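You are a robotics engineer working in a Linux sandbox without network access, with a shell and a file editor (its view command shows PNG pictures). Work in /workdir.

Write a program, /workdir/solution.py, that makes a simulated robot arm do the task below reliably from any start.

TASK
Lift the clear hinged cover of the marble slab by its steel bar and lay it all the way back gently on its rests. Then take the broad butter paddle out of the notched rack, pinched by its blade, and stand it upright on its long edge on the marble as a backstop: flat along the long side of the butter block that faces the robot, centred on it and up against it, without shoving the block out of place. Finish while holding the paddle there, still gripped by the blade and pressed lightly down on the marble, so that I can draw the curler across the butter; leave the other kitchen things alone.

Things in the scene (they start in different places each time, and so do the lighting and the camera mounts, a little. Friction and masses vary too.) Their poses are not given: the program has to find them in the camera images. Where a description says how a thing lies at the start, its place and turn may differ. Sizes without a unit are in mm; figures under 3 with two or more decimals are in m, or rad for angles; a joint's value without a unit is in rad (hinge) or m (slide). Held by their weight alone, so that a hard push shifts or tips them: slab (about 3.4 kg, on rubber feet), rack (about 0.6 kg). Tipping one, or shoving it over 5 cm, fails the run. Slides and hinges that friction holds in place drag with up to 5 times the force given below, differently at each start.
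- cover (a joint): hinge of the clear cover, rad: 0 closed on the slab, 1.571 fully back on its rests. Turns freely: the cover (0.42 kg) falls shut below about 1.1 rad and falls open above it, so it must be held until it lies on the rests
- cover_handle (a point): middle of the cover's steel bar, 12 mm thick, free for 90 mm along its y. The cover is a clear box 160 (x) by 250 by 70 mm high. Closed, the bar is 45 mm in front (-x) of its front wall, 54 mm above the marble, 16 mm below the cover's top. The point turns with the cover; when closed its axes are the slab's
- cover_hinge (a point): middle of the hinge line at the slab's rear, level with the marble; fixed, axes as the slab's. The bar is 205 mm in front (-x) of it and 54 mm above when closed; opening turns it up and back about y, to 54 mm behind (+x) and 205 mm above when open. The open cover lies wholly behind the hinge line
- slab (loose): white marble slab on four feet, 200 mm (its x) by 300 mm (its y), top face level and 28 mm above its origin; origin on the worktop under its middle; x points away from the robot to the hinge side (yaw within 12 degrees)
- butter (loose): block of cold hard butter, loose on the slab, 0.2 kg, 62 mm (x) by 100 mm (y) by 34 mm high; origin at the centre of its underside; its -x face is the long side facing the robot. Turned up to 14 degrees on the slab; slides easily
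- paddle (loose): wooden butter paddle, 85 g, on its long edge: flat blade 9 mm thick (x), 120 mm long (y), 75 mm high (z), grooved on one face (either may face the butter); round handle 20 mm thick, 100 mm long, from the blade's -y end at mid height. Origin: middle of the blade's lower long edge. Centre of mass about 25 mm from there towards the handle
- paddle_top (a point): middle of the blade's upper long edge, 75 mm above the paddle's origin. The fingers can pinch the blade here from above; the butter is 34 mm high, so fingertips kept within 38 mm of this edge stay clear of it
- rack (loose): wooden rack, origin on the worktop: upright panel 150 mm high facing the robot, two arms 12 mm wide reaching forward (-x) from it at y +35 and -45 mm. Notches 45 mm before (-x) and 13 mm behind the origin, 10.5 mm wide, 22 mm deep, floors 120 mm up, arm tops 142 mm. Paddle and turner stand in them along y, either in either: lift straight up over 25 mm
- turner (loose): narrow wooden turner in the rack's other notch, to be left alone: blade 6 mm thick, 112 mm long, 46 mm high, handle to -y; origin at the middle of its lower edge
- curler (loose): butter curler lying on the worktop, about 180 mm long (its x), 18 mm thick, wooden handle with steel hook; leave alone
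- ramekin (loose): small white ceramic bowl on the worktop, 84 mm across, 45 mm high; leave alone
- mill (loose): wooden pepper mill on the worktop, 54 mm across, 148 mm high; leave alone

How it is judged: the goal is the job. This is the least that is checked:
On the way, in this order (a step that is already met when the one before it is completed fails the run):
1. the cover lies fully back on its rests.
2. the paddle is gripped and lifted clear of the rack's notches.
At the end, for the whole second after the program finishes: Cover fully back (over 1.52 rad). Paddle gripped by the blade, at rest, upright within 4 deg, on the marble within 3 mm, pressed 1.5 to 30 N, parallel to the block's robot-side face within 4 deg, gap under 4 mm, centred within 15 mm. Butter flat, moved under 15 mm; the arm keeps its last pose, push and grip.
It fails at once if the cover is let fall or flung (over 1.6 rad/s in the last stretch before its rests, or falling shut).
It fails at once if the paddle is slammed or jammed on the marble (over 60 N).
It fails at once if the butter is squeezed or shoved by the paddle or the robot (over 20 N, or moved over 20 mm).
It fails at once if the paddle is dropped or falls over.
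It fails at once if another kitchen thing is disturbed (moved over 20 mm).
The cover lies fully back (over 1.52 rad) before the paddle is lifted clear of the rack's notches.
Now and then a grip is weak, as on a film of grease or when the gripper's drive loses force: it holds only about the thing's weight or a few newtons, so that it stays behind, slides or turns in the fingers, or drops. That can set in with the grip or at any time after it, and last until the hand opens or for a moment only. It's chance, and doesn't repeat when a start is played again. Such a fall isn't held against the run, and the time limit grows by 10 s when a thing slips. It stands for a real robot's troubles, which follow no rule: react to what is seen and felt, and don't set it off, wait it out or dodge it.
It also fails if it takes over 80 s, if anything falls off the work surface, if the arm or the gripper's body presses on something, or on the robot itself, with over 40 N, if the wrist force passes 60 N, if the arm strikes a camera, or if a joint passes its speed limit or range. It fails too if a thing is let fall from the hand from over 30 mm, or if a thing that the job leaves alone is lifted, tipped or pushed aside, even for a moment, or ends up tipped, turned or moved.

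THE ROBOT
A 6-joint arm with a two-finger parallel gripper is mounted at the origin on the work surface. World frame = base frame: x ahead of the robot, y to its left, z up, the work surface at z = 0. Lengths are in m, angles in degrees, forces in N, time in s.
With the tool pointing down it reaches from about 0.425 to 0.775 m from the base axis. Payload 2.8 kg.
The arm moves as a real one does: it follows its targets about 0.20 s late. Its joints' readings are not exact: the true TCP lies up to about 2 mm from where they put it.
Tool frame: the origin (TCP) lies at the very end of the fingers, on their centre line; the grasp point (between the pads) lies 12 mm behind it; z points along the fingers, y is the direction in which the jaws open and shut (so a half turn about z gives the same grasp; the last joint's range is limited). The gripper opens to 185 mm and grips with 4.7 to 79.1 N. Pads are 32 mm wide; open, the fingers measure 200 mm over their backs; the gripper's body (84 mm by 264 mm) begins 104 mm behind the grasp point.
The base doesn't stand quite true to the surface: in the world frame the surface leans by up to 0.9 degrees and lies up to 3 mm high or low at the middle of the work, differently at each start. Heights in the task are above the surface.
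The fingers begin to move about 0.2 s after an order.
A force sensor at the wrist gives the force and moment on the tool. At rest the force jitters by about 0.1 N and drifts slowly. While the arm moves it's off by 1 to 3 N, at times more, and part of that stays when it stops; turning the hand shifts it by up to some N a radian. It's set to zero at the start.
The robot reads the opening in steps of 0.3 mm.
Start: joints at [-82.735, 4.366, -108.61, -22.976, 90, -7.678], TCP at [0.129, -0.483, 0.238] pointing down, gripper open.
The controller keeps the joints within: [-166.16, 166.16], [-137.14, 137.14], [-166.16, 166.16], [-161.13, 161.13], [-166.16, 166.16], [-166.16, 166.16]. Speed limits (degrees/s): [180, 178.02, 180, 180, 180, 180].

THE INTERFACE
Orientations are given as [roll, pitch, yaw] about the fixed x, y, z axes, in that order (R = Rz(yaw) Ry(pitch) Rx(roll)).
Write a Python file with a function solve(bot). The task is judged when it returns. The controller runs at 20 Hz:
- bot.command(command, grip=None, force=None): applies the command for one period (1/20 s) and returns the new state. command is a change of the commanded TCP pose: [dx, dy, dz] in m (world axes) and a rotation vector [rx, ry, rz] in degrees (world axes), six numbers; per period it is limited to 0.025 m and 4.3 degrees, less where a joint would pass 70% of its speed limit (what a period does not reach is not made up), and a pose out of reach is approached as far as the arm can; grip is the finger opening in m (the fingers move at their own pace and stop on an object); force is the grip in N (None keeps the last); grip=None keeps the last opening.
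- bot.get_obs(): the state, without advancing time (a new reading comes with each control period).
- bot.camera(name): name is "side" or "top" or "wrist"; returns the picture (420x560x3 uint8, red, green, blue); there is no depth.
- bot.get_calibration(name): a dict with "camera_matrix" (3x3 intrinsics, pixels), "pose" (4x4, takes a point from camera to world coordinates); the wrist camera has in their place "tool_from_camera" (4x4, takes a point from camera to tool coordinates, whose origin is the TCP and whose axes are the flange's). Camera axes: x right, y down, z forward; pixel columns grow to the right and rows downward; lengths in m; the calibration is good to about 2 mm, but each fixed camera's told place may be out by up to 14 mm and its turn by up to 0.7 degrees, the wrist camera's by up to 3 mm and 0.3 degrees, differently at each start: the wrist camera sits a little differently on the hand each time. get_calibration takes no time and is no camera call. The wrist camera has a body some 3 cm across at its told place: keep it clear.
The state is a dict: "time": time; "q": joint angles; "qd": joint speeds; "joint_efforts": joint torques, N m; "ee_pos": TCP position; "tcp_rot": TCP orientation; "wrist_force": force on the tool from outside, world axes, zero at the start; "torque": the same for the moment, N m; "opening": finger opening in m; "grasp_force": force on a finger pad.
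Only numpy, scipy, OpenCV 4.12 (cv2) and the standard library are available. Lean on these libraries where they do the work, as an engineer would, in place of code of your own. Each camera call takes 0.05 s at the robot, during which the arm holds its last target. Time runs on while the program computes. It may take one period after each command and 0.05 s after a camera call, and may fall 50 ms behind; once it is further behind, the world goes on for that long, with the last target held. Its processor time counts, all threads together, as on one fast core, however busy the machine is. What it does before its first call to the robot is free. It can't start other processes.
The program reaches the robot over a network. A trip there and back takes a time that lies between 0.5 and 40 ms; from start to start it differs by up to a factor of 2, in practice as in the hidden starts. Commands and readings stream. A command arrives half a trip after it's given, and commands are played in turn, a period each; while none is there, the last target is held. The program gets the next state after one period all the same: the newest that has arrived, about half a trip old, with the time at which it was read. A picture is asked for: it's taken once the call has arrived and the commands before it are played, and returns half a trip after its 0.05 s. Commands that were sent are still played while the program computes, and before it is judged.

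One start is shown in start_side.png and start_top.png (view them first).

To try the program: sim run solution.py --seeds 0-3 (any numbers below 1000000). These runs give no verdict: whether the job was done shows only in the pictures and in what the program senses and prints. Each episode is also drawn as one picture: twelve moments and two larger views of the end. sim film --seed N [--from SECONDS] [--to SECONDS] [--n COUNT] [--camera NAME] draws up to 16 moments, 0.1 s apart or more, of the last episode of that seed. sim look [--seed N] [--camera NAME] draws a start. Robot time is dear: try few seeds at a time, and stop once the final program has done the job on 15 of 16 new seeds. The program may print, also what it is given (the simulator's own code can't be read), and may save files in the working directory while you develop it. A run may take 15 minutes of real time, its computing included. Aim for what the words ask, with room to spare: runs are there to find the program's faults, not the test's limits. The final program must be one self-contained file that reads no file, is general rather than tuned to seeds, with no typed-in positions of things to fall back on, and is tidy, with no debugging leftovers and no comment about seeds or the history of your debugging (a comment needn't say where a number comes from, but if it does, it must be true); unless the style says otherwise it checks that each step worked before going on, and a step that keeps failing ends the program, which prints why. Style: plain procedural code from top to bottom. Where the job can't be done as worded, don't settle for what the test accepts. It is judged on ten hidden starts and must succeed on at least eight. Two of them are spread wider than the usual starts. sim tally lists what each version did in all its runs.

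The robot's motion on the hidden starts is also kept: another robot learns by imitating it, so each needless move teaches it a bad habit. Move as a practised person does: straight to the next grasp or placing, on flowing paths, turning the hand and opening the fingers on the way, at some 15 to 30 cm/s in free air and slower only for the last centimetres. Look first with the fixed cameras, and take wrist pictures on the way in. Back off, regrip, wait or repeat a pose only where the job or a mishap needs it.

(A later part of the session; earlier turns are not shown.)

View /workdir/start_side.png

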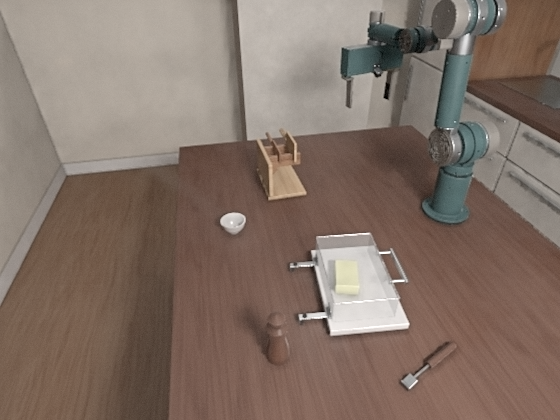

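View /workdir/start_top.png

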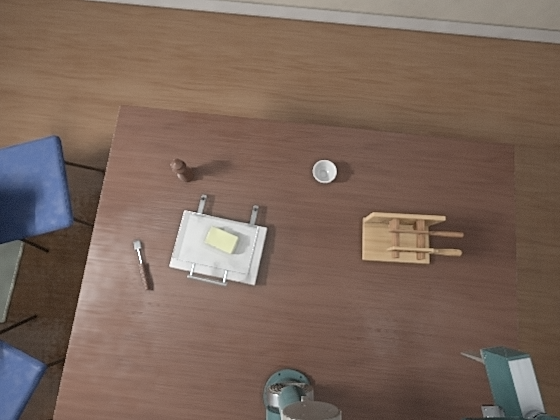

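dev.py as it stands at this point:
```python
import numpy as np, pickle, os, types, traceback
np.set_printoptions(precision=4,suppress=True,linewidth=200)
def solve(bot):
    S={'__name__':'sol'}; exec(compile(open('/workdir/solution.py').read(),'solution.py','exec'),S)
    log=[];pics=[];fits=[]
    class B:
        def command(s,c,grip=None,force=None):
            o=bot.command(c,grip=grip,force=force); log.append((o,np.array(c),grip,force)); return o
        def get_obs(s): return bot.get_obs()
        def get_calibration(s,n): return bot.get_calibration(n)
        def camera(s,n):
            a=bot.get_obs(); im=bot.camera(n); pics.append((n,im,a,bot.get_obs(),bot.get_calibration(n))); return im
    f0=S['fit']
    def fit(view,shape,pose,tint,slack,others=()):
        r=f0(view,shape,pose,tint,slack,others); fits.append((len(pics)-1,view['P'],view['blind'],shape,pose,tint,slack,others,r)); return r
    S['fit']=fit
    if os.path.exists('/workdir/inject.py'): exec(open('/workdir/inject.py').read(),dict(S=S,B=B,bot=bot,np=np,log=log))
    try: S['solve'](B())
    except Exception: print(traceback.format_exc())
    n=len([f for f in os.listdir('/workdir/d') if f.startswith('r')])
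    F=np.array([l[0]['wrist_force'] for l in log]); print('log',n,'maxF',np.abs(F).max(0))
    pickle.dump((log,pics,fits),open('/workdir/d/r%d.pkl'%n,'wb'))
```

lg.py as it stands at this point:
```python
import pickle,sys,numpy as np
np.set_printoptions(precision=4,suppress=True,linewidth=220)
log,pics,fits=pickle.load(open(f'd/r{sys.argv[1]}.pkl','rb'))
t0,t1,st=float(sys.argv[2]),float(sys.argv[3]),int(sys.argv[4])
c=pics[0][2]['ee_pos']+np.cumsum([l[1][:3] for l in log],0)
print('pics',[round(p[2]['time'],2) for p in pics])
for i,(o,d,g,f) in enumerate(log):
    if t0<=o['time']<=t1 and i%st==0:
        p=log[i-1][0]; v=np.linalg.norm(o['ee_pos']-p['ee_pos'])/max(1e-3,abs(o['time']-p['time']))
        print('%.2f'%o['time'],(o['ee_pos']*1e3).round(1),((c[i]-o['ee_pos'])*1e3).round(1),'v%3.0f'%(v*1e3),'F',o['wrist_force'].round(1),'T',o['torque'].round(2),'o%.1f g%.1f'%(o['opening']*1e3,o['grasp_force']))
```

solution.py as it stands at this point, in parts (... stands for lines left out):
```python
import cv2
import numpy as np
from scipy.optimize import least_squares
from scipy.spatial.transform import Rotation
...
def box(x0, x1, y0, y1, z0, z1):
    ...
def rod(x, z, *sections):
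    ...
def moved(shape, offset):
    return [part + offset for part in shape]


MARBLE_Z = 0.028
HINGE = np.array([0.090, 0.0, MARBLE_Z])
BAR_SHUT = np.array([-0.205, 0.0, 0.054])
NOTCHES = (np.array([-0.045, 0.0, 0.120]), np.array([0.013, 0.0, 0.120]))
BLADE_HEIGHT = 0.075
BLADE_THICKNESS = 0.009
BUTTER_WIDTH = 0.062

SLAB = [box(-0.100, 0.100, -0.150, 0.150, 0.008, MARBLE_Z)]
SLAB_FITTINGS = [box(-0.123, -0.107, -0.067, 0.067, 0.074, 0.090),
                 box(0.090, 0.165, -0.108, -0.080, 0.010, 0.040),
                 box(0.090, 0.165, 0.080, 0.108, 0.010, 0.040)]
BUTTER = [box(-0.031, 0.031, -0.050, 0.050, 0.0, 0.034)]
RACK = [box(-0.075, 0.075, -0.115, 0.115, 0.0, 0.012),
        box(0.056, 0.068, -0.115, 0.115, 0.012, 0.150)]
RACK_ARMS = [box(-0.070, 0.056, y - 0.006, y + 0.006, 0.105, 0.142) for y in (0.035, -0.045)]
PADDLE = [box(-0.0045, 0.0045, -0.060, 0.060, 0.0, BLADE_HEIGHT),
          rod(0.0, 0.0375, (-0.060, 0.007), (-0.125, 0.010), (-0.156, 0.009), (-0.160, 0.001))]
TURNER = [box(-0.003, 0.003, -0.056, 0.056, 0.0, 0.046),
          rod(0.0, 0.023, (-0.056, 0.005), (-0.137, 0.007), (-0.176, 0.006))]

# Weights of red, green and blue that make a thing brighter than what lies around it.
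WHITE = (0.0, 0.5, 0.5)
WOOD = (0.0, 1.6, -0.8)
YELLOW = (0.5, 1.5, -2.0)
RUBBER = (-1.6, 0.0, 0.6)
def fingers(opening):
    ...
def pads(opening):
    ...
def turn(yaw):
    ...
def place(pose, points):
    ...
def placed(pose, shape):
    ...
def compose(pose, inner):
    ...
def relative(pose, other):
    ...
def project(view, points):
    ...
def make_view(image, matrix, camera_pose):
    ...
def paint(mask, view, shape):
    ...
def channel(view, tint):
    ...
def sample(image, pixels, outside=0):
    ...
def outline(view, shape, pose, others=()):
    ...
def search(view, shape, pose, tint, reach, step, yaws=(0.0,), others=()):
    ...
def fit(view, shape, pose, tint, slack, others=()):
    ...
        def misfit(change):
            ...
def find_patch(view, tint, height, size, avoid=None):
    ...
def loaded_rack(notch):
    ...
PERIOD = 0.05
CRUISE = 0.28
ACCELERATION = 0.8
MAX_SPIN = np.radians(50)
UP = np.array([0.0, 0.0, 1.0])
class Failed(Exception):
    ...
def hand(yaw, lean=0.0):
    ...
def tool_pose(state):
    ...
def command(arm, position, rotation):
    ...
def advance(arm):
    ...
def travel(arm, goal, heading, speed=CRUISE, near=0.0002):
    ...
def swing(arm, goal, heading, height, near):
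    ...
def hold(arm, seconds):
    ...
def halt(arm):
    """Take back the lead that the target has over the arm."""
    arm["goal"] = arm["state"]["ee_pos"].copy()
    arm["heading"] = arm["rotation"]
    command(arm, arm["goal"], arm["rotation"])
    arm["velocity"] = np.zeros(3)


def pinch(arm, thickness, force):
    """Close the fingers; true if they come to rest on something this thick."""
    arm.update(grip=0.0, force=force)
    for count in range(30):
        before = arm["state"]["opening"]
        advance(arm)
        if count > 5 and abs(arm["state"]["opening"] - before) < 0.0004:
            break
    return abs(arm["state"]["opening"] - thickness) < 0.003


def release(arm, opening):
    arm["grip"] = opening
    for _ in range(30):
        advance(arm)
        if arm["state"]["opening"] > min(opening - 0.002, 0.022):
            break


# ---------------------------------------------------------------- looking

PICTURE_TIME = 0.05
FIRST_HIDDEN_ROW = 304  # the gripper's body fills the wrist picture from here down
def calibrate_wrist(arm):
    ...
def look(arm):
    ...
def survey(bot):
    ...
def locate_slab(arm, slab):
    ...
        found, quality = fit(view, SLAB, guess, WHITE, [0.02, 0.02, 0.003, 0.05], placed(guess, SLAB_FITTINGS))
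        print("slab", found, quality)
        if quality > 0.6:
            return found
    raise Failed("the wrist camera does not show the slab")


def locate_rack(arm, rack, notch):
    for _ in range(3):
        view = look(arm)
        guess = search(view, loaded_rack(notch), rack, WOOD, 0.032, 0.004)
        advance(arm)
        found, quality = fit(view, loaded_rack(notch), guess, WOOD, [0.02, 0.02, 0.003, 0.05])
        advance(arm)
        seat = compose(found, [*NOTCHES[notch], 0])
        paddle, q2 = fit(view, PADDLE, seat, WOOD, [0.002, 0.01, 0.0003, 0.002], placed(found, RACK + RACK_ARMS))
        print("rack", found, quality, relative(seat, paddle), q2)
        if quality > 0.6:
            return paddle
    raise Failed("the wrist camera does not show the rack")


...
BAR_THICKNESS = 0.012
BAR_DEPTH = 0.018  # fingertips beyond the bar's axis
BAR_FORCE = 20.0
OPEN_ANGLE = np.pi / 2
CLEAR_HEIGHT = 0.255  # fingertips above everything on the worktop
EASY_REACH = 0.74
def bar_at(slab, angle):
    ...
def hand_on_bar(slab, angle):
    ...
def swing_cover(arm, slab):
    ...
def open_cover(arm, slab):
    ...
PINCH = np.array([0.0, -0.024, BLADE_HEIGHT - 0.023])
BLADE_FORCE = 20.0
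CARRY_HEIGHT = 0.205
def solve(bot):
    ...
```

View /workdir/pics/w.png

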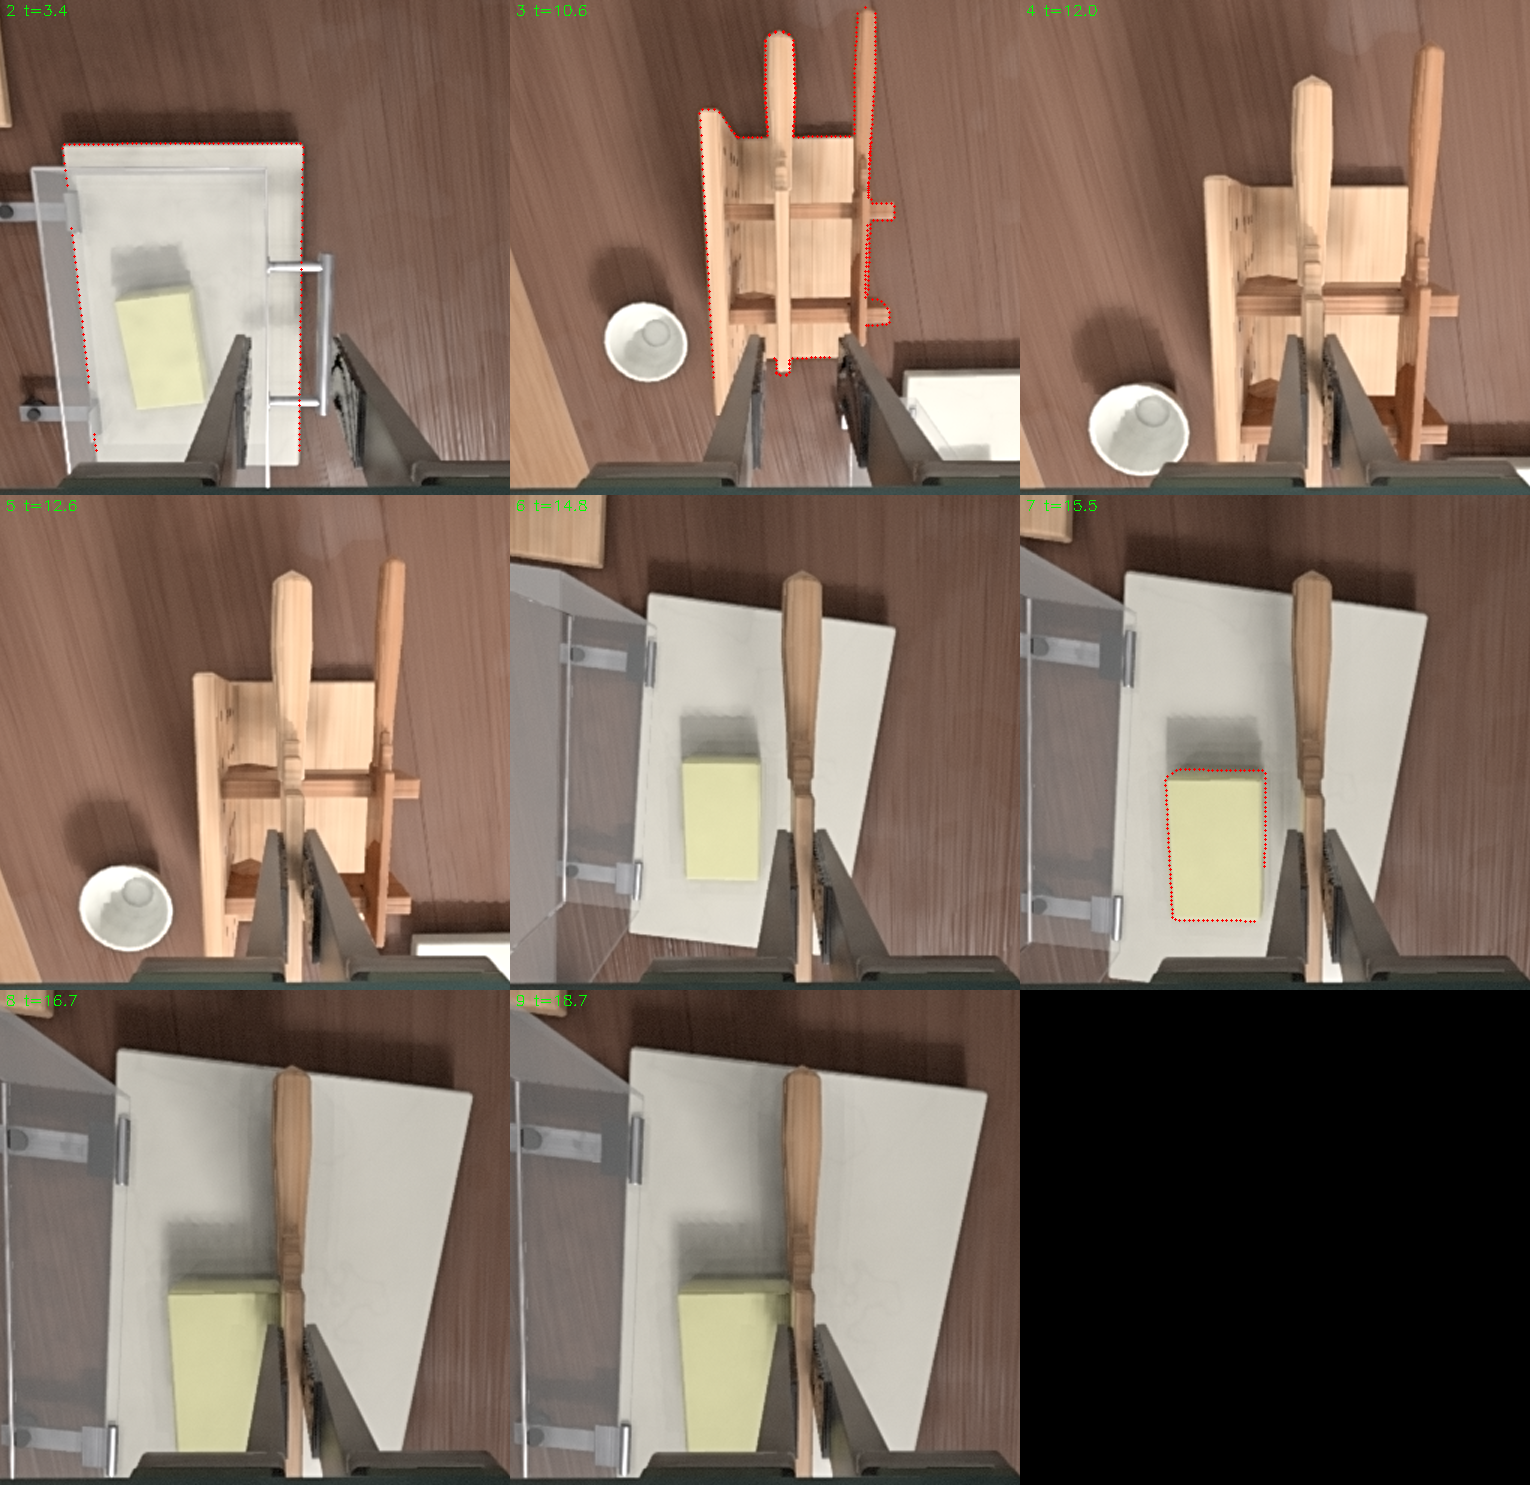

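```bash
cd /workdir; cat > ba.py <<'E'
from solution import *
import pickle
np.set_printoptions(precision=1,suppress=True,linewidth=200)
log,pics=pickle.load(open('d/p2.pkl','rb'))
_,_,fits=pickle.load(open('d/r0.pkl','rb')); err=fits[0][-1][0]; print(err*1e3)
def wv(p,o):
    T=tool_pose(o); M=p[5]['tool_from_camera'].copy(); M[:3,3]-=err[:3]
    v=make_view(p[2],p[5]['camera_matrix'],T@M); v['blind'][304:]=1
    paint(v['blind'],v,[f@T[:3,:3].T+T[:3,3] for f in fingers(o['opening'])]); return v
V=[wv(p,p[3]) for p in pics]
def bundle(views,model,x0,tint,others,names):
    x=np.array(x0,float)
    for it in range(3):
        obs=[]
        for v in views:
            sh,pose=model(x); im=channel(v,tint)
            for k,part in enumerate(sh):
                oth=placed(pose,sh[:k]+sh[k+1:]+others)
                pts,n=outline(v,[part],pose,oth)
                if not len(pts): continue
                # barycentric on nearest hull segment
                I,J=np.triu_indices(len(part),1); A=part[I];Bv=part[J]-A
                t=np.clip(((pts[:,None]-A)*Bv).sum(2)/(Bv*Bv).sum(1),0,1); d=np.linalg.norm(pts[:,None]-A-t[...,None]*Bv,axis=2); m=d.argmin(1); t=t[np.arange(len(m)),m]
                px=project(v,place(pose,pts)); off=np.arange(-4,4.01,.25)
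                pr=sample(im,px[:,None]+(off[:,None]-.5)*n[:,None])-sample(im,px[:,None]+(off[:,None]+.5)*n[:,None])
                w=np.maximum(pr-.5*pr.max(1,keepdims=True),0); s=(w*off).sum(1)/(w.sum(1)+1e-9); ok=pr.max(1)>8
                obs.append((v,k,I[m][ok],J[m][ok],t[ok,None],n[ok],(px+s[:,None]*n)[ok]))
        def f(x):
            sh,pose=model(x)
            return np.concatenate([((project(v,place(pose,sh[k][i]*(1-t)+sh[k][j]*t))-e)*n).sum(1) for v,k,i,j,t,n,e in obs]+[(x-x0)*.1])
        r=least_squares(f,x,loss='cauchy',f_scale=.5); x=r.x
    print({a:round(float(b),1) for a,b in zip(names.split(),x)},np.median(abs(r.fun)))
def rack(x):
    m=x/1e3
    return [box(m[4],m[5],-m[6],m[6],0,m[7]),box(m[8],m[9],-m[10],m[10],.012,m[11])]+moved([box(-.0045,.0045,-.06,m[12],0,m[13]),rod(0,m[14],(-.06,.007),(-.125,m[15]),(-.156,m[16]),(m[17],.001))],NOTCHES[1]),np.array([m[0],m[1],0*m[2],m[3]])
bundle(V[:6],rack,[653.5,-140.4,0,-200,-75,75,115,12,56,68,115,150,60,75,37.5,10,9,-160],WOOD,RACK_ARMS+moved(TURNER,NOTCHES[0]),'x y z yaw bx0 bx1 by bz px0 px1 py pz blend bltop hz r1 r2 tip')
def slab(x):
    m=x/1e3; return [box(-m[4],m[4],-m[5],m[5],.008,m[2])],np.array([m[0],m[1],0,m[3]])
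bundle([V[i] for i in (4,5,7,8,9)],slab,[485.5,181.2,28,-192,100,150],WHITE,SLAB_FITTINGS,'x y z yaw hx hy')
def but(x):
    m=x/1e3; return [box(-m[4],m[4],-m[5],m[5],m[6],m[2])],np.array([m[0],m[1],0,m[3]])
bundle([V[i] for i in (6,7,8,9,10)],but,[509.5,199.5,62,-78,31,50,29],YELLOW,[],'x y z yaw hx hy z0')
_,pics,_=pickle.load(open('d/r0.pkl','rb'))
im=pics[7][1][160:300,180:320].astype(np.float32)
ch=[im[...,::-1],np.dstack([np.clip(im@np.float32(YELLOW)*1.8,0,255)]*3),np.dstack([np.clip(np.log(im[...,1]/im[...,2])*700,0,255)]*3),np.dstack([np.clip((im[...,2]-100)*2,0,255)]*3)]
ch=[cv2.resize(c.astype(np.uint8),None,fx=5,fy=5,interpolation=cv2.INTER_CUBIC) for c in ch]
cv2.imwrite('pics/z.png',np.vstack([np.hstack(ch[:2]),np.hstack(ch[2:])]))
print(pics[7][1][215,204:218].T,pics[7][1][215,266:282].T,sep='\n')
E
python3 ba.py
```

View /workdir/pics/z.png

```text
[-0.3  1.9 -2.1 -0.3]
Traceback (most recent call last):
  File "/workdir/ba.py", line 10, in <module>
    V=[wv(p,p[3]) for p in pics]
       ~~^^^^^^^^
  File "/workdir/ba.py", line 7, in wv
    T=tool_pose(o); M=p[5]['tool_from_camera'].copy(); M[:3,3]-=err[:3]
                      ~~~~^^^^^^^^^^^^^^^^^^^^
KeyError: 'tool_from_camera'
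```

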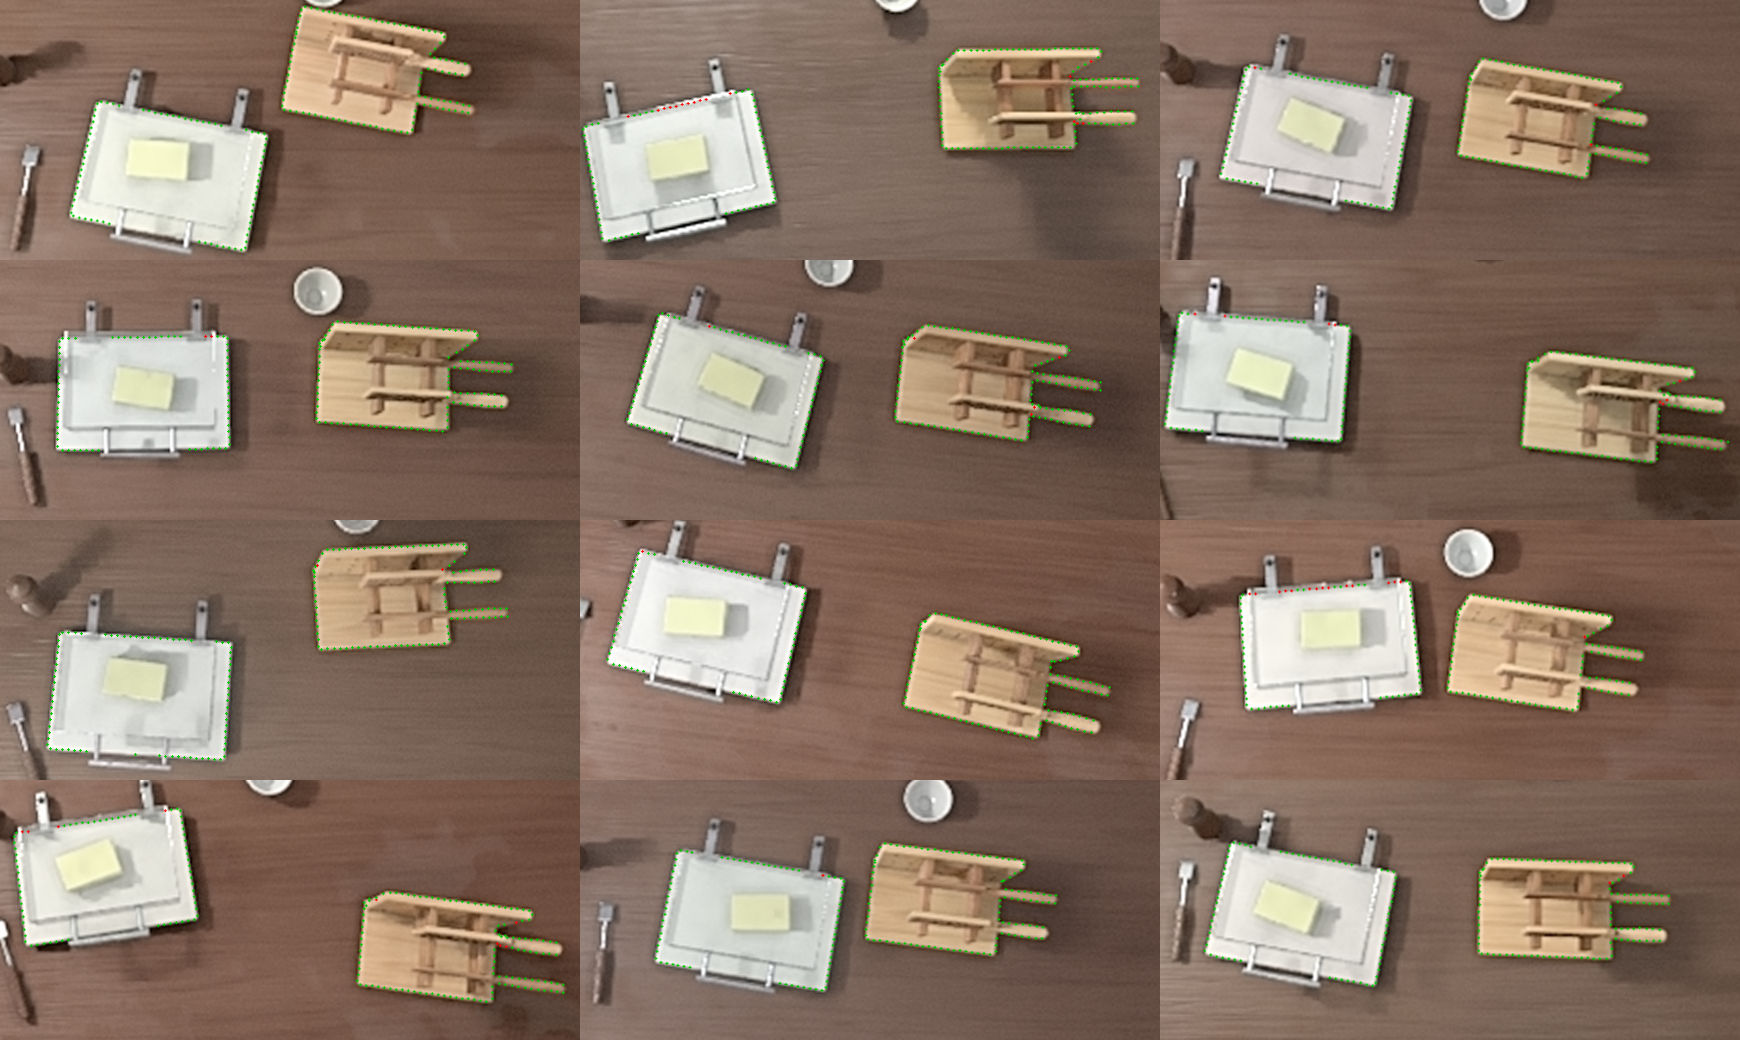

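```bash
cd /workdir; sed -i 's/for p in pics\]/for p in pics[:12]]/' ba.py; python3 ba.py
```

View /workdir/pics/z.png

```text
[-0.3  1.9 -2.1 -0.3]
{'x': 653.1, 'y': -140.3, 'z': -0.0, 'yaw': -197.6, 'bx0': -73.8, 'bx1': 75.0, 'by': 114.4, 'bz': 15.0, 'px0': 56.5, 'px1': 68.4, 'py': 115.0, 'pz': 151.2, 'blend': 58.2, 'bltop': 74.9, 'hz': 39.3, 'r1': 9.8, 'r2': 9.1, 'tip': -160.2} 0.1870006943676033
{'x': 485.8, 'y': 182.0, 'z': 28.1, 'yaw': -190.8, 'hx': 100.2, 'hy': 150.8} 0.1948812373728071
{'x': 509.6, 'y': 198.0, 'z': 62.8, 'yaw': -79.8, 'hx': 30.6, 'hy': 49.5, 'z0': 49.1} 0.09653763945720556
[[218 219 218 218 220 220 220 220 220 219 221 219 219 219]
 [215 215 215 214 217 217 217 217 217 215 217 216 216 216]
 [169 169 168 168 170 170 170 170 170 169 171 169 169 169]]
[[171 179 181 177 175 174 170 167 161 160 170 168 165 164 164 168]
 [167 175 177 173 171 170 166 163 157 156 166 164 161 160 161 164]
 [155 163 165 161 159 158 154 151 145 144 154 152 149 148 149 152]]
```

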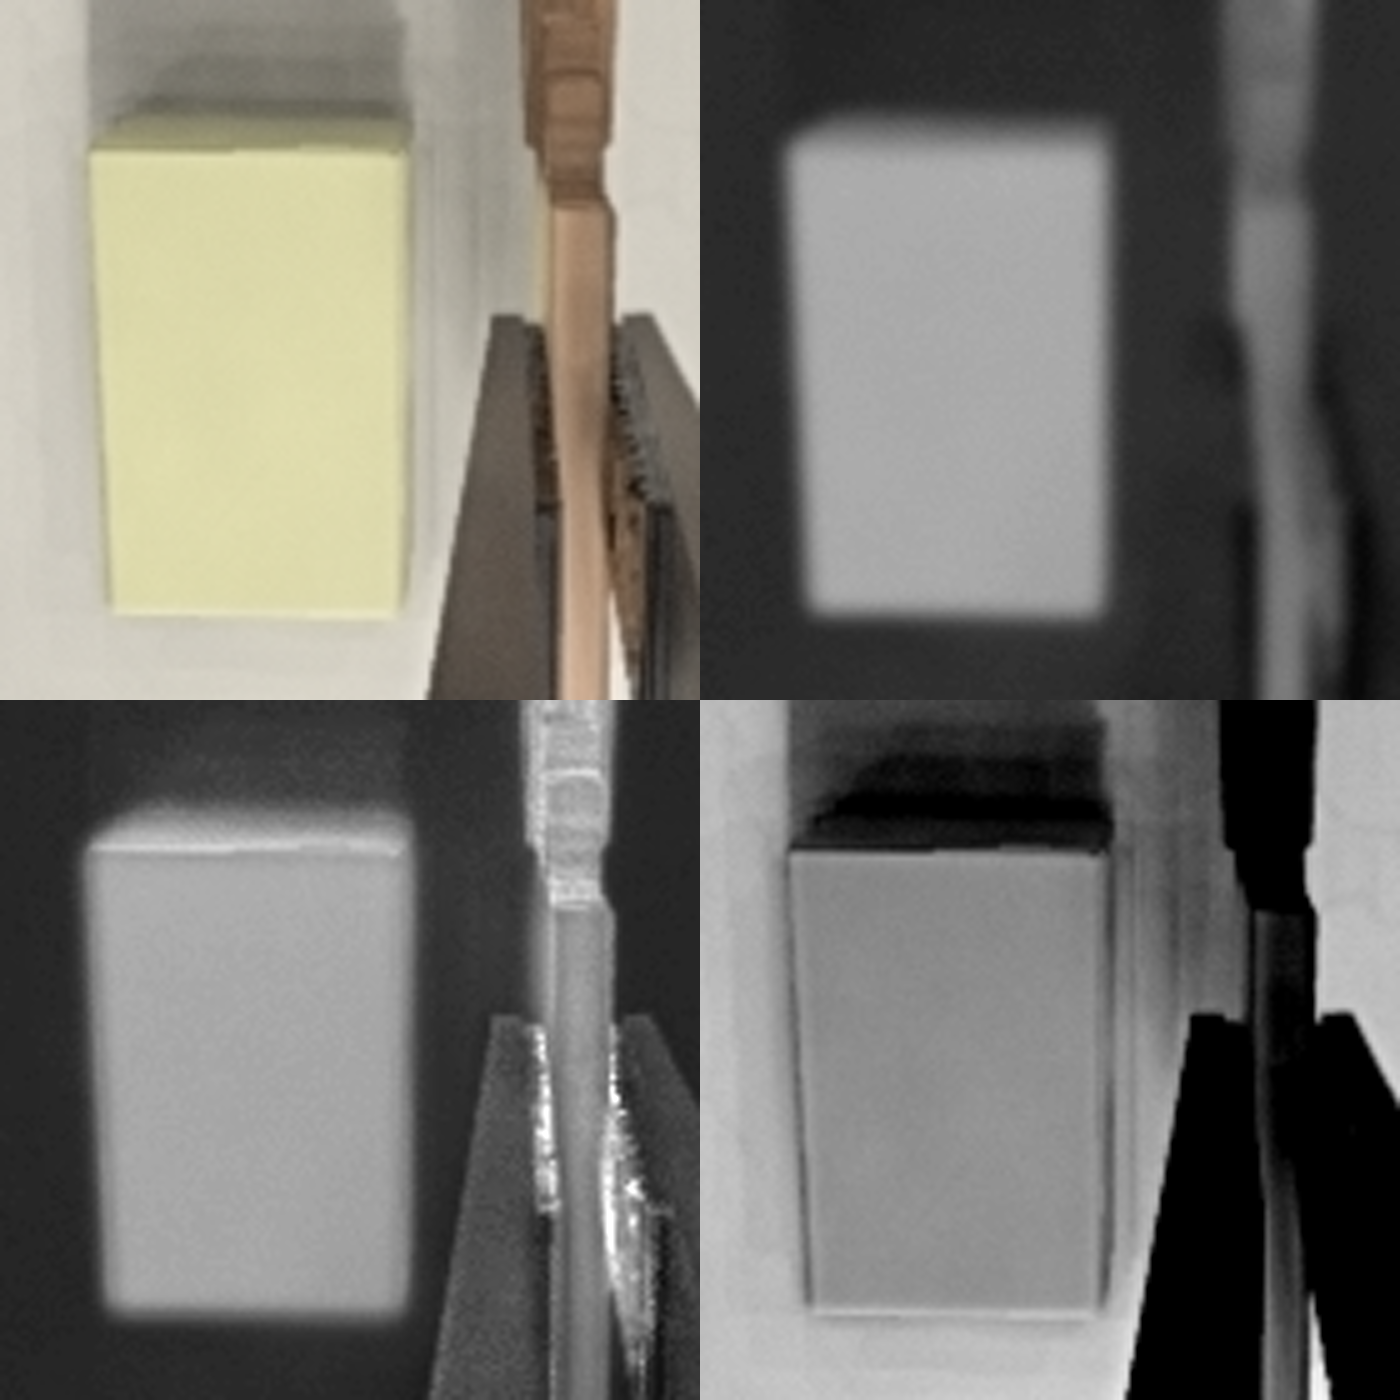

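```bash
cd /workdir; python3 - <<'E'
s=open('solution.py').read()
s=s.replace("BUTTER = [box(-0.031, 0.031, -0.050, 0.050, 0.0, 0.034)]","BUTTER = [box(-0.0306, 0.0306, -0.0495, 0.0495, 0.020, 0.034)]  # only its upper part looks yellow")
s=s.replace("""RACK = [box(-0.075, 0.075, -0.115, 0.115, 0.0, 0.012),
        box(0.056, 0.068, -0.115, 0.115, 0.012, 0.150)]""","""RACK = [box(-0.0745, 0.075, -0.115, 0.115, 0.0, 0.013),
        box(0.056, 0.068, -0.1155, 0.1155, 0.013, 0.150)]""")
s=s.replace("box(-0.0045, 0.0045, -0.060, 0.060, 0.0, BLADE","box(-0.0045, 0.0045, -0.060, 0.059, 0.0, BLADE")
s=s.replace("RUBBER = ","ORANGE = (2.0, -0.5, -1.5)\nRUBBER = ")
i=s.index("def pinch(arm"); j=s.index("def release(")
s=s[:i]+'''def pinch(arm, thickness, force):
    """Close the fingers as the hand arrives; true if they come to rest on something this thick."""
    arm.update(grip=0.0, force=force)
    hold(arm, 0.2)
    arm["goal"][2] = arm["state"]["ee_pos"][2]  # do not bear down on what is gripped
    for _ in range(25):
        before = arm["state"]["opening"]
        advance(arm)
        if arm["state"]["opening"] < thickness + 0.003 and abs(arm["state"]["opening"] - before) < 0.0004:
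            break
    return holding(arm, thickness)


def holding(arm, thickness):
    return abs(arm["state"]["opening"] - thickness) < 0.003


'''+s[j:]
i=s.index("def locate_rack(")
s=s[:i]+'''def locate_paddle(arm, rack, notch):
    """The rack, the notch that the paddle stands in, and the paddle."""
    for notch in (notch, 1 - notch, notch):
        view = look(arm)
        guess = search(view, loaded_rack(notch), rack, WOOD, 0.032, 0.004)
        advance(arm)
        found, rack_quality = fit(view, loaded_rack(notch), guess, WOOD, [0.02, 0.02, 0.003, 0.05])
        advance(arm)
        paddle, quality = fit(view, PADDLE, compose(found, [*NOTCHES[notch], 0]), WOOD,
                              [0.001, 0.01, 0.0002, 0.002], placed(found, RACK + RACK_ARMS))
        print("rack", found, rack_quality, relative(found, paddle), quality)
        if rack_quality > 0.6 and quality > 0.65:
            return found, notch, paddle
    raise Failed("the wrist camera does not show the paddle in the rack")


def held_paddle(tool, pinched):
    """Pose of the paddle when the fingertips are at this point of it."""
    return compose(np.append(tool[:3, 3], np.arctan2(-tool[1, 1], -tool[0, 1])), [*-pinched, 0])


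def handle_shift(view, pinched):
    """How far along its length the paddle seems from where it was pinched; sliding and turning both show."""
    expected = held_paddle(view["tool"], pinched)
    found, quality = fit(view, PADDLE[1:], expected, ORANGE, [0.001, 0.01, 0.0001, 0.002],
                         placed(expected, PADDLE[:1]))
    print("  shift", relative(expected, found), quality)
    return relative(expected, found)[1] if quality > 0.4 else np.inf


def locate_butter(view, butter, pinched):
    view = dict(view, blind=paint(view["blind"].copy(), view, placed(held_paddle(view["tool"], pinched), PADDLE)))
    guess = search(view, BUTTER, butter, YELLOW, 0.015, 0.003)
    found, quality = fit(view, BUTTER, guess, YELLOW, [0.01, 0.01, 0.0005, 0.1])
    print("butter", found, relative(butter, found), quality)
    return found if quality > 0.6 else None


# ---------------------------------------------------------------- the cover

BAR_THICKNESS = 0.012
BAR_DEPTH = 0.025  # fingertips beyond the bar's axis at the start
BAR_FORCE = 12.0
OPEN_ANGLE = np.pi / 2
CLEAR_HEIGHT = 0.255  # fingertips above everything on the worktop
EASY_REACH = 0.74


def bar_at(slab, angle):
    return place(slab, HINGE + Rotation.from_euler("y", angle).apply(BAR_SHUT))


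def hand_on_bar(slab, angle):
    """Pose of the hand with the cover at this angle.

    The hand leans out where the reach asks for it, and lets the turning bar roll along a pad."""
    lean = max(0.0, np.hypot(*bar_at(slab, OPEN_ANGLE)[:2]) - EASY_REACH) / 0.25 * (angle / OPEN_ANGLE) ** 2
    rotation = hand(slab[3], lean)
    depth = BAR_DEPTH - (angle + lean) * BAR_THICKNESS / 2
    return bar_at(slab, angle) + rotation.apply([0, 0, depth]), rotation


def swing_cover(arm, slab, unloaded):
    """Carry the bar round until the rests are felt, yielding to radial force; false if the bar is lost."""
    angle, rate, pushes = 0.0, 0.0, []
    give = arm["position"] - hand_on_bar(slab, 0.0)[0]
    forward = turn(slab[3])[:, 0]
    while angle < OPEN_ANGLE + 0.05:
        rate = min(rate + 0.06, 0.8, np.sqrt(0.05 ** 2 + 2.4 * max(OPEN_ANGLE - 0.025 - angle, 0)))
        angle += rate * PERIOD
        force = arm["state"]["wrist_force"] - unloaded
        radial = bar_at(slab, max(angle - 0.2 * rate, 0)) - place(slab, HINGE)
        radial /= np.linalg.norm(radial)
        give += radial * np.clip(force @ radial, -12, 12) * 0.0006 * PERIOD
        position, rotation = hand_on_bar(slab, angle)
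        command(arm, position + give, rotation)
        pushes.append(force @ forward)
        if arm["state"]["opening"] < BAR_THICKNESS / 2:
            break
        if angle > OPEN_ANGLE - 0.025 and pushes[-1] < np.median(pushes[-10:]) - 2.0:
            print("cover end", angle, give)
            halt(arm)
            return True
    halt(arm)
    return False


def open_cover(arm, slab):
    arm["grip"] = 0.040
    swing(arm, bar_at(slab, 0) + 0.10 * UP, hand(slab[3]), CLEAR_HEIGHT, near=0.012)
    for _ in range(3):
        slab = locate_slab(arm, slab)
        position, rotation = hand_on_bar(slab, 0)
        travel(arm, position + 0.055 * UP, rotation, 0.2, near=0.02)
        travel(arm, position, rotation, 0.12)
        unloaded = arm["state"]["wrist_force"]
        opened = pinch(arm, BAR_THICKNESS, BAR_FORCE) and swing_cover(arm, slab, unloaded)
        release(arm, 0.036)
        travel(arm, arm["position"] + arm["rotation"].apply([0, 0, -0.050]), arm["rotation"], 0.2, near=0.025)
        if opened:
            return slab
        print("the bar slipped; taking it again")
        travel(arm, bar_at(slab, 0) + 0.10 * UP, rotation, near=0.012)
    raise Failed("the cover could not be laid back")


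# ---------------------------------------------------------------- the paddle

# Fingertips over the centre of mass, and high enough for the gripper's body to clear the open cover.
PINCH = np.array([0.0, -0.024, BLADE_HEIGHT - 0.025])
BLADE_FORCE = 25.0
CARRY_HEIGHT = 0.205  # of the blade's lower edge: above the rack and the open cover
SLIP = 0.0015
PRESS = 7.0


def fingertips_on(arm, paddle):
    return relative(paddle, np.append(arm["state"]["ee_pos"], 0))[:3]


def take_paddle(arm, rack, notch):
    """Lift the paddle out of its notch; returns the point of it where the fingertips are."""
    paddle = compose(rack, [*NOTCHES[notch], 0])
    for _ in range(4):
        travel(arm, place(paddle, PINCH) + 0.09 * UP, hand(rack[3]), near=0.015)
        rack, notch, paddle = locate_paddle(arm, rack, notch)
        grasp, rotation = place(paddle, PINCH), hand(paddle[3])
        travel(arm, grasp + 0.045 * UP, rotation, 0.2, near=0.015)
        travel(arm, grasp, rotation, 0.12)
        if pinch(arm, BLADE_THICKNESS, BLADE_FORCE):
            pinched = fingertips_on(arm, paddle) * [0, 1, 1]
            print("pinched", fingertips_on(arm, paddle))
            shift = handle_shift(look(arm), pinched)
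            travel(arm, grasp + 0.020 * UP, rotation, 0.06)
            if abs(handle_shift(look(arm), pinched) - shift) < SLIP:
                top = np.append(grasp[:2], rack[2] + CARRY_HEIGHT + pinched[2])
                travel(arm, top, rotation, 0.2, near=0.025)
                if holding(arm, BLADE_THICKNESS):
                    return pinched + [0, -shift, 0]
            else:
                travel(arm, grasp + 0.003 * UP, rotation, 0.06)
        print("the paddle stayed behind; taking it again")
        release(arm, 0.036)
    raise Failed("the paddle could not be lifted from the rack")


def backstop(butter):
    """Pose of the paddle standing against the butter."""
    return compose(butter, [-(BUTTER_WIDTH + BLADE_THICKNESS) / 2, 0, 0, 0])


def touch_down(arm, goal, speed):
    """Lower towards the goal until the marble is felt; returns the vertical force read before that, or None."""
    arm.update(goal=goal, speed=speed)
    readings = [arm["state"]["wrist_force"][2]]
    while arm["position"][2] > goal[2] + 0.0002:
        advance(arm)
        readings.append(arm["state"]["wrist_force"][2])
        if readings[-1] > np.median(readings) + 2.5:
            return np.median(readings)
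    return None


def slide(arm, goal, rotation, unloaded):
    """Slide over the marble to the goal, pressing lightly; false if the blade gives way in the fingers."""
    height = arm["state"]["ee_pos"][2]
    calm = 0
    for _ in range(100):
        miss = (goal - arm["state"]["ee_pos"]) * [1, 1, 0]
        excess = arm["state"]["wrist_force"][2] - unloaded - PRESS
        shift = miss * min(0.11, 0.001 / max(np.linalg.norm(miss), 1e-9)) + UP * np.clip(excess, -6, 6) * 0.00003
        spin = (rotation * arm["rotation"].inv()).as_rotvec()
        command(arm, arm["position"] + shift, Rotation.from_rotvec(0.2 * spin) * arm["rotation"])
        if arm["state"]["ee_pos"][2] < height - 0.003 or not holding(arm, BLADE_THICKNESS):
            break
        along_jaws = abs(miss @ rotation.apply([0, 1, 0]))
        calm = calm + 1 if along_jaws < 0.0005 and np.linalg.norm(miss) < 0.002 and abs(excess) < 2.5 else 0
        if calm >= 3:
            break
    arm.update(goal=arm["position"], heading=arm["rotation"], velocity=np.zeros(3))
    return calm >= 3


def stand_paddle(arm, butter, pinched):
    stand = backstop(butter)
    rotation = hand(stand[3])
    over = place(stand, pinched + [-0.018, 0, 0])
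    travel(arm, over + (CARRY_HEIGHT - MARBLE_Z) * UP, rotation, near=0.05)
    travel(arm, over + 0.05 * UP, rotation, 0.2, near=0.02)
    view = look(arm)
    butter = locate_butter(view, butter, pinched)
    advance(arm)
    handle_shift(view, pinched)
    stand = backstop(butter)
    rotation = hand(stand[3])
    travel(arm, place(stand, pinched + [-0.005, 0, 0.012]), rotation, 0.1, near=0.003)
    unloaded = touch_down(arm, place(stand, pinched + [-0.004, 0, -0.012]), 0.015)
    print("touch", fingertips_on(arm, stand) - pinched, unloaded)
    print(slide(arm, place(stand, pinched + [0.0008, 0, 0]), rotation, unloaded))
    view = look(arm)
    locate_butter(view, butter, pinched)
    handle_shift(view, pinched)
    print("end", fingertips_on(arm, stand) - pinched, arm["state"]["wrist_force"], arm["state"]["torque"])
    hold(arm, 1.0)
    print("end", fingertips_on(arm, stand) - pinched, arm["state"]["wrist_force"], arm["state"]["torque"])


def solve(bot):
    state = bot.get_obs()
    rotation = Rotation.from_euler("xyz", state["tcp_rot"], degrees=True)
    arm = {"bot": bot, "state": state, "position": state["ee_pos"].copy(), "rotation": rotation,
           "velocity": np.zeros(3), "grip": None, "force": None}
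    try:
        calibrate_wrist(arm)
        slab, butter, rack, notch = survey(bot)
        print(slab, butter, rack, notch)
        slab = open_cover(arm, slab)
        pinched = take_paddle(arm, rack, notch)
        stand_paddle(arm, compose(slab, butter), pinched)
    except Failed as reason:
        print("Stopped:", reason)
'''
open('solution.py','w').write(s)
E
sim run dev.py --seeds 0-1; python3 lg.py 1 4.5 9 2;
```

```text
seed 0: ran (20.77 s, 0.05 s of it while the program computed)
  peaks (forces smoothed over 0.04 s; joint_speed as a share of its limit): {'wrist_N': 27.95, 'joint_speed': 0.25}
  printed:
    [ 0.494   0.1832  0.0001 -0.2047] [0.0196 0.021  0.028  0.1201] [ 0.6596 -0.1393  0.     -0.2086] 1
    slab [ 0.4856  0.1811  0.0011 -0.1921] 0.9548872180451128
    cover end 1.578085783431817 [-0.001   0.0002 -0.0055]
    rack [ 0.6536 -0.1406  0.0017 -0.1999] 0.9137254901960784 [ 0.013  -0.0001  0.12    0.0009] 1.0
    pinched [ 0.0005 -0.0244  0.0522]
      shift [ 0.0001  0.001  -0.      0.    ] 0.425531914893617
      shift [ 0.0001  0.001  -0.      0.    ] 0.43617021276595747
    butter [ 0.5073  0.1961  0.0292 -0.0707] [-0.0014 -0.002   0.0001  0.0012] 0.9696969696969697
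      shift [ 0.0001  0.0013 -0.      0.0005] 0.4787234042553192
    touch [-0.004  -0.0002  0.0064] -0.7859670064906336
    True
    butter [ 0.5077  0.1933  0.0292 -0.0659] [ 0.0006 -0.0027  0.      0.0049] 0.9137931034482759
      shift [ 0.0002  0.0005 -0.      0.0004] 0.5851063829787234
    end [ 0.0004 -0.0003  0.0064] [ 0.2838 -0.6813  6.4935] [0.4753 0.3209 0.0563]
    end [ 0.0004 -0.0003  0.0063] [ 0.0796 -0.6674  6.4405] [0.4589 0.324  0.0638]
    log 1 maxF [26.7059  7.0452 27.6768]
seed 1: ran (25.56 s, 0.06 s of it while the program computed)
  peaks (forces smoothed over 0.04 s; joint_speed as a share of its limit): {'wrist_N': 17.98, 'joint_speed': 0.23}
  printed:
    [0.477  0.293  0.     0.1793] [ 0.0072 -0.0049  0.028  -0.0291] [ 0.5573 -0.2864 -0.     -0.0272] 0
    slab [ 0.4881  0.2745 -0.0024  0.1819] 0.9640287769784173
    cover end 1.573085783431817 [ 0.0012  0.0002 -0.005 ]
    rack [ 0.5676 -0.3102  0.0025 -0.0309] 0.7675276752767528 [-0.045   0.0029  0.12   -0.0005] 0.9298245614035088
    pinched [ 0.0004 -0.0248  0.0521]
      shift [-0.0011  0.0028 -0.      0.0003] 0.3368421052631579
      shift [-0.0011  0.0029 -0.      0.0005] 0.35106382978723405
    the paddle stayed behind; taking it again
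    rack [ 0.5691 -0.3096  0.0026 -0.0268] 0.6944444444444444 [-0.0441  0.0041  0.12   -0.0033] 1.0
    pinched [-0.0001 -0.0252  0.0528]
      shift [-0.001   0.0018 -0.      0.0003] 0.32978723404255317
      shift [-0.0011  0.0033 -0.      0.0003] 0.2872340425531915
    the paddle stayed behind; taking it again
    rack [ 0.5693 -0.3094  0.0011 -0.0229] 0.66 [-0.0437 -0.0013  0.12   -0.0082] 0.8333333333333334
    pinched [ 0.0004 -0.0244  0.0529]
      shift [-0.0011 -0.0023 -0.      0.0002] 0.37894736842105264
      shift [-0.0011 -0.0021 -0.      0.0002] 0.37894736842105264
    the paddle stayed behind; taking it again
    rack [ 0.5717 -0.3096  0.0013 -0.0263] 0.6639676113360324 [-0.0441  0.0001  0.12   -0.0033] 0.8275862068965517
    pinched [-0.0002 -0.0252  0.0529]
      shift [-0.0012 -0.0024 -0.      0.0001] 0.3894736842105263
      shift [-0.001  -0.0036 -0.      0.0002] 0.37894736842105264
    the paddle stayed behind; taking it again
    Stopped: the paddle could not be lifted from the rack
    log 2 maxF [24.8036  8.4958 15.804 ]
seed 0 drawn, picture: /workdir/pics/film_17_0.png
seed 1 drawn, picture: /workdir/pics/film_17_1.png
2 run
pics [0.0, 0.05, 3.41, 10.26, 11.81, 12.31, 14.97, 18.37]
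4.56 [374.5 205.5  78.6] [ -1.8  -2.5 -20.2] v120 F [ 2.6 -0.2 -0.7] T [-0.02 -0.07  0.01] o39.9 g0.0
4.66 [373.4 205.1  68.2] [ -0.7  -2.1 -10.1] v 97 F [ 2.4 -1.2 -0.8] T [-0.02 -0.07  0.  ] o39.9 g0.0
4.76 [372.6 204.8  62.4] [ 0.1 -1.8 -4.3] v 44 F [ 2.1 -1.2 -0.8] T [-0.03 -0.06  0.  ] o39.9 g0.0
4.86 [372.9 204.4  60.8] [-0.2 -1.4 -2.7] v 12 F [ 2.2 -1.  -0.3] T [-0.02 -0.07 -0.  ] o39.9 g0.0
4.96 [373.1 203.8  60.4] [-0.4 -0.8  0.4] v  8 F [ 1.9 -0.9 -0.3] T [-0.04 -0.04 -0.  ] o28.4 g0.0
5.06 [372.4 203.8  60. ] [ 0.3 -0.7  0.8] v 17 F [-26.7   1.5  19. ] T [0.18 6.22 0.03] o11.9 g12.6
5.16 [372.  203.8  60.3] [ 0.7 -0.7  0.5] v  3 F [-0.9  5.3 -1.8] T [ 1.43  0.67 -0.03] o10.9 g12.0
5.26 [372.  203.7  60.5] [ 1.  -0.8  2.2] v  2 F [ 4.5  6.2 -2.9] T [ 1.62 -0.5  -0.02] o10.9 g12.0
5.36 [372.  203.5  61.3] [ 2.5 -0.8  5.8] v 11 F [12.6  5.4 -5.3] T [ 1.4  -2.33  0.03] o10.9 g12.0
5.46 [372.1 203.   63.3] [ 4.9 -0.8 10.5] v 26 F [11.5  5.8 -5.4] T [ 1.58 -2.13  0.05] o10.9 g12.0
5.56 [373.4 202.6  67.6] [ 7.2 -1.2 15.4] v 49 F [ 9.1  6.5 -4.6] T [ 1.71 -1.52  0.04] o10.9 g12.0
5.66 [375.4 202.1  73.9] [10.1 -1.5 20.4] v 72 F [ 5.9  6.5 -3.8] T [ 1.64 -0.76 -0.  ] o10.9 g12.0
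5.76 [378.3 201.4  82.4] [13.6 -2.1 25.5] v 97 F [ 0.6  6.6 -2. ] T [ 1.8   0.38 -0.06] o10.9 g12.0
5.86 [382.5 200.5  93. ] [17.5 -2.8 29.8] v122 F [-5.3  6.   0.8] T [ 1.63  1.7  -0.06] o10.9 g12.0
5.96 [388.5 199.3 105.6] [20.5 -3.3 31.9] v145 F [-11.6   4.1   5.1] T [ 1.11  3.19 -0.07] o10.9 g12.0
6.06 [396.1 197.8 119.4] [22.9 -3.8 32. ] v162 F [-15.9   0.5   8.6] T [ 0.27  4.2  -0.04] o10.9 g12.0
6.16 [405.4 195.9 133.7] [24.6 -4.1 30.8] v173 F [-17.9  -3.4  11.2] T [-0.58  4.48  0.01] o10.9 g12.0
6.26 [416.3 193.8 147.8] [25.7 -4.2 28.9] v181 F [-16.1  -5.3  11.7] T [-0.88  4.01  0.02] o10.9 g12.0
6.36 [428.4 191.2 161.2] [26.4 -4.2 26.5] v183 F [-7.5 -4.6  6.2] T [-0.77  2.22  0.03] o10.9 g12.1
6.46 [441.4 188.2 174.1] [27.5 -3.9 23.1] v187 F [ 13.4  -1.  -16.6] T [ 0.04 -2.61  0.06] o10.9 g12.5
6.56 [454.4 185.3 185.4] [29.7 -3.9 19.6] v170 F [  9.1  -2.4 -15.1] T [-0.05 -1.82  0.07] o10.9 g12.7
6.66 [468.2 182.5 194.3] [31.6 -4.2 17.1] v167 F [ 11.   -1.2 -16.8] T [-0.   -1.8   0.06] o10.9 g12.7
6.76 [482.9 179.6 201.7] [33.  -4.4 14.8] v170 F [  6.8  -2.6 -13. ] T [-0.26 -1.06  0.07] o10.9 g12.6
6.86 [498.5 176.6 208.3] [33.8 -4.6 12.2] v172 F [  5.4  -3.3 -11. ] T [-0.42 -0.63  0.08] o10.9 g12.6
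6.96 [514.6 173.5 213.5] [34.3 -4.7  9.5] v172 F [ 2.6 -3.5 -8.6] T [-0.52 -0.16  0.07] o10.9 g12.4
7.06 [531.  170.4 217.4] [34.6 -4.9  7.1] v171 F [ 2.1 -3.5 -7.7] T [-0.52 -0.    0.08] o10.9 g12.3
7.16 [547.5 167.2 219.9] [34.3 -4.8  4.6] v170 F [ 2.3 -2.3 -7.2] T [-0.48  0.09  0.07] o10.9 g12.3
7.26 [563.9 164.1 221.1] [31.5 -4.4  2.4] v166 F [ 1.5 -2.4 -8.3] T [-0.42  0.16  0.07] o10.9 g12.2
7.36 [579.1 161.2 221.1] [27.2 -3.6  0.9] v150 F [ 1.9 -2.6 -8.1] T [-0.32  0.22  0.07] o10.9 g12.3
7.46 [592.2 158.7 220.1] [22.3 -2.6  0.2] v127 F [ 1.1 -1.6 -7.4] T [-0.24  0.28  0.07] o11.2 g12.0
7.56 [602.7 156.6 218.6] [17.1 -1.7  0.3] v101 F [ 1.2 -1.6 -8.1] T [-0.18  0.35  0.07] o10.9 g12.2
7.66 [610.7 155.1 217.3] [11.5 -0.6  0.7] v 77 F [  0.3  -2.3 -10. ] T [-0.25  0.44  0.05] o11.2 g12.3
7.76 [616.2 154.1 216.4] [7.  0.2 0.8] v 49 F [ -0.7  -2.4 -12.3] T [-0.38  0.65  0.04] o11.2 g12.4
7.86 [619.3 153.5 215.8] [4.7 0.6 0.5] v 27 F [ -0.9  -3.3 -14.4] T [-0.53  0.76  0.05] o11.2 g12.5
7.96 [621.1 153.2 215.4] [ 3.7  0.8 -0.1] v 16 F [ -1.9  -3.7 -15.7] T [-0.62  0.91  0.05] o11.2 g12.5
8.06 [622.4 153.  215.1] [ 3.3  0.8 -0.7] v 13 F [ -1.6  -3.9 -14.3] T [-0.69  0.86  0.06] o11.2 g12.4
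8.16 [623.4 152.8 214.8] [ 3.1  0.9 -1.3] v 11 F [ -1.4  -4.1 -11.7] T [-0.71  0.79  0.04] o11.2 g12.2
8.26 [624.1 152.9 214.7] [ 3.3  0.6 -2. ] v  7 F [-12.1  -3.6  -2.3] T [-0.61  3.33  0.06] o11.2 g11.9
8.36 [624.8 153.1 214.6] [-0.7 -0.2  0. ] v  7 F [-11.2  -3.2  -3.3] T [-0.48  3.06  0.04] o11.2 g11.9
8.46 [624.8 153.1 214.7] [-0.7 -0.2  0. ] v  0 F [-11.4  -3.   -3.5] T [-0.51  3.12  0.05] o11.2 g11.9
8.56 [626.  153.2 215.6] [-1.9 -0.2 -1. ] v 30 F [ 1.9 -0.7  0.4] T [ 0.02 -0.04  0.01] o15.3 g0.0
8.66 [626.9 153.  217.2] [-2.8 -0.1 -0.5] v 11 F [ 2.1 -1.3 -0.4] T [-0.02 -0.06  0.02] o30.9 g0.0
8.76 [627.  153.  218.4] [-2.9 -0.1  8.3] v 14 F [ 2.8 -0.7 -0.2] T [-0.02 -0.08  0.01] o35.3 g0.0
8.86 [624.1 152.5 220.1] [-0.   0.4 23.1] v 44 F [ 1.6 -1.  -2.4] T [-0.03 -0.05  0.  ] o35.9 g0.0
8.96 [623.7 152.3 230.2] [ 1.1 -4.6 27. ] v126 F [ 1.9 -1.3 -0.9] T [-0.01 -0.07 -0.01] o35.9 g0.0
```

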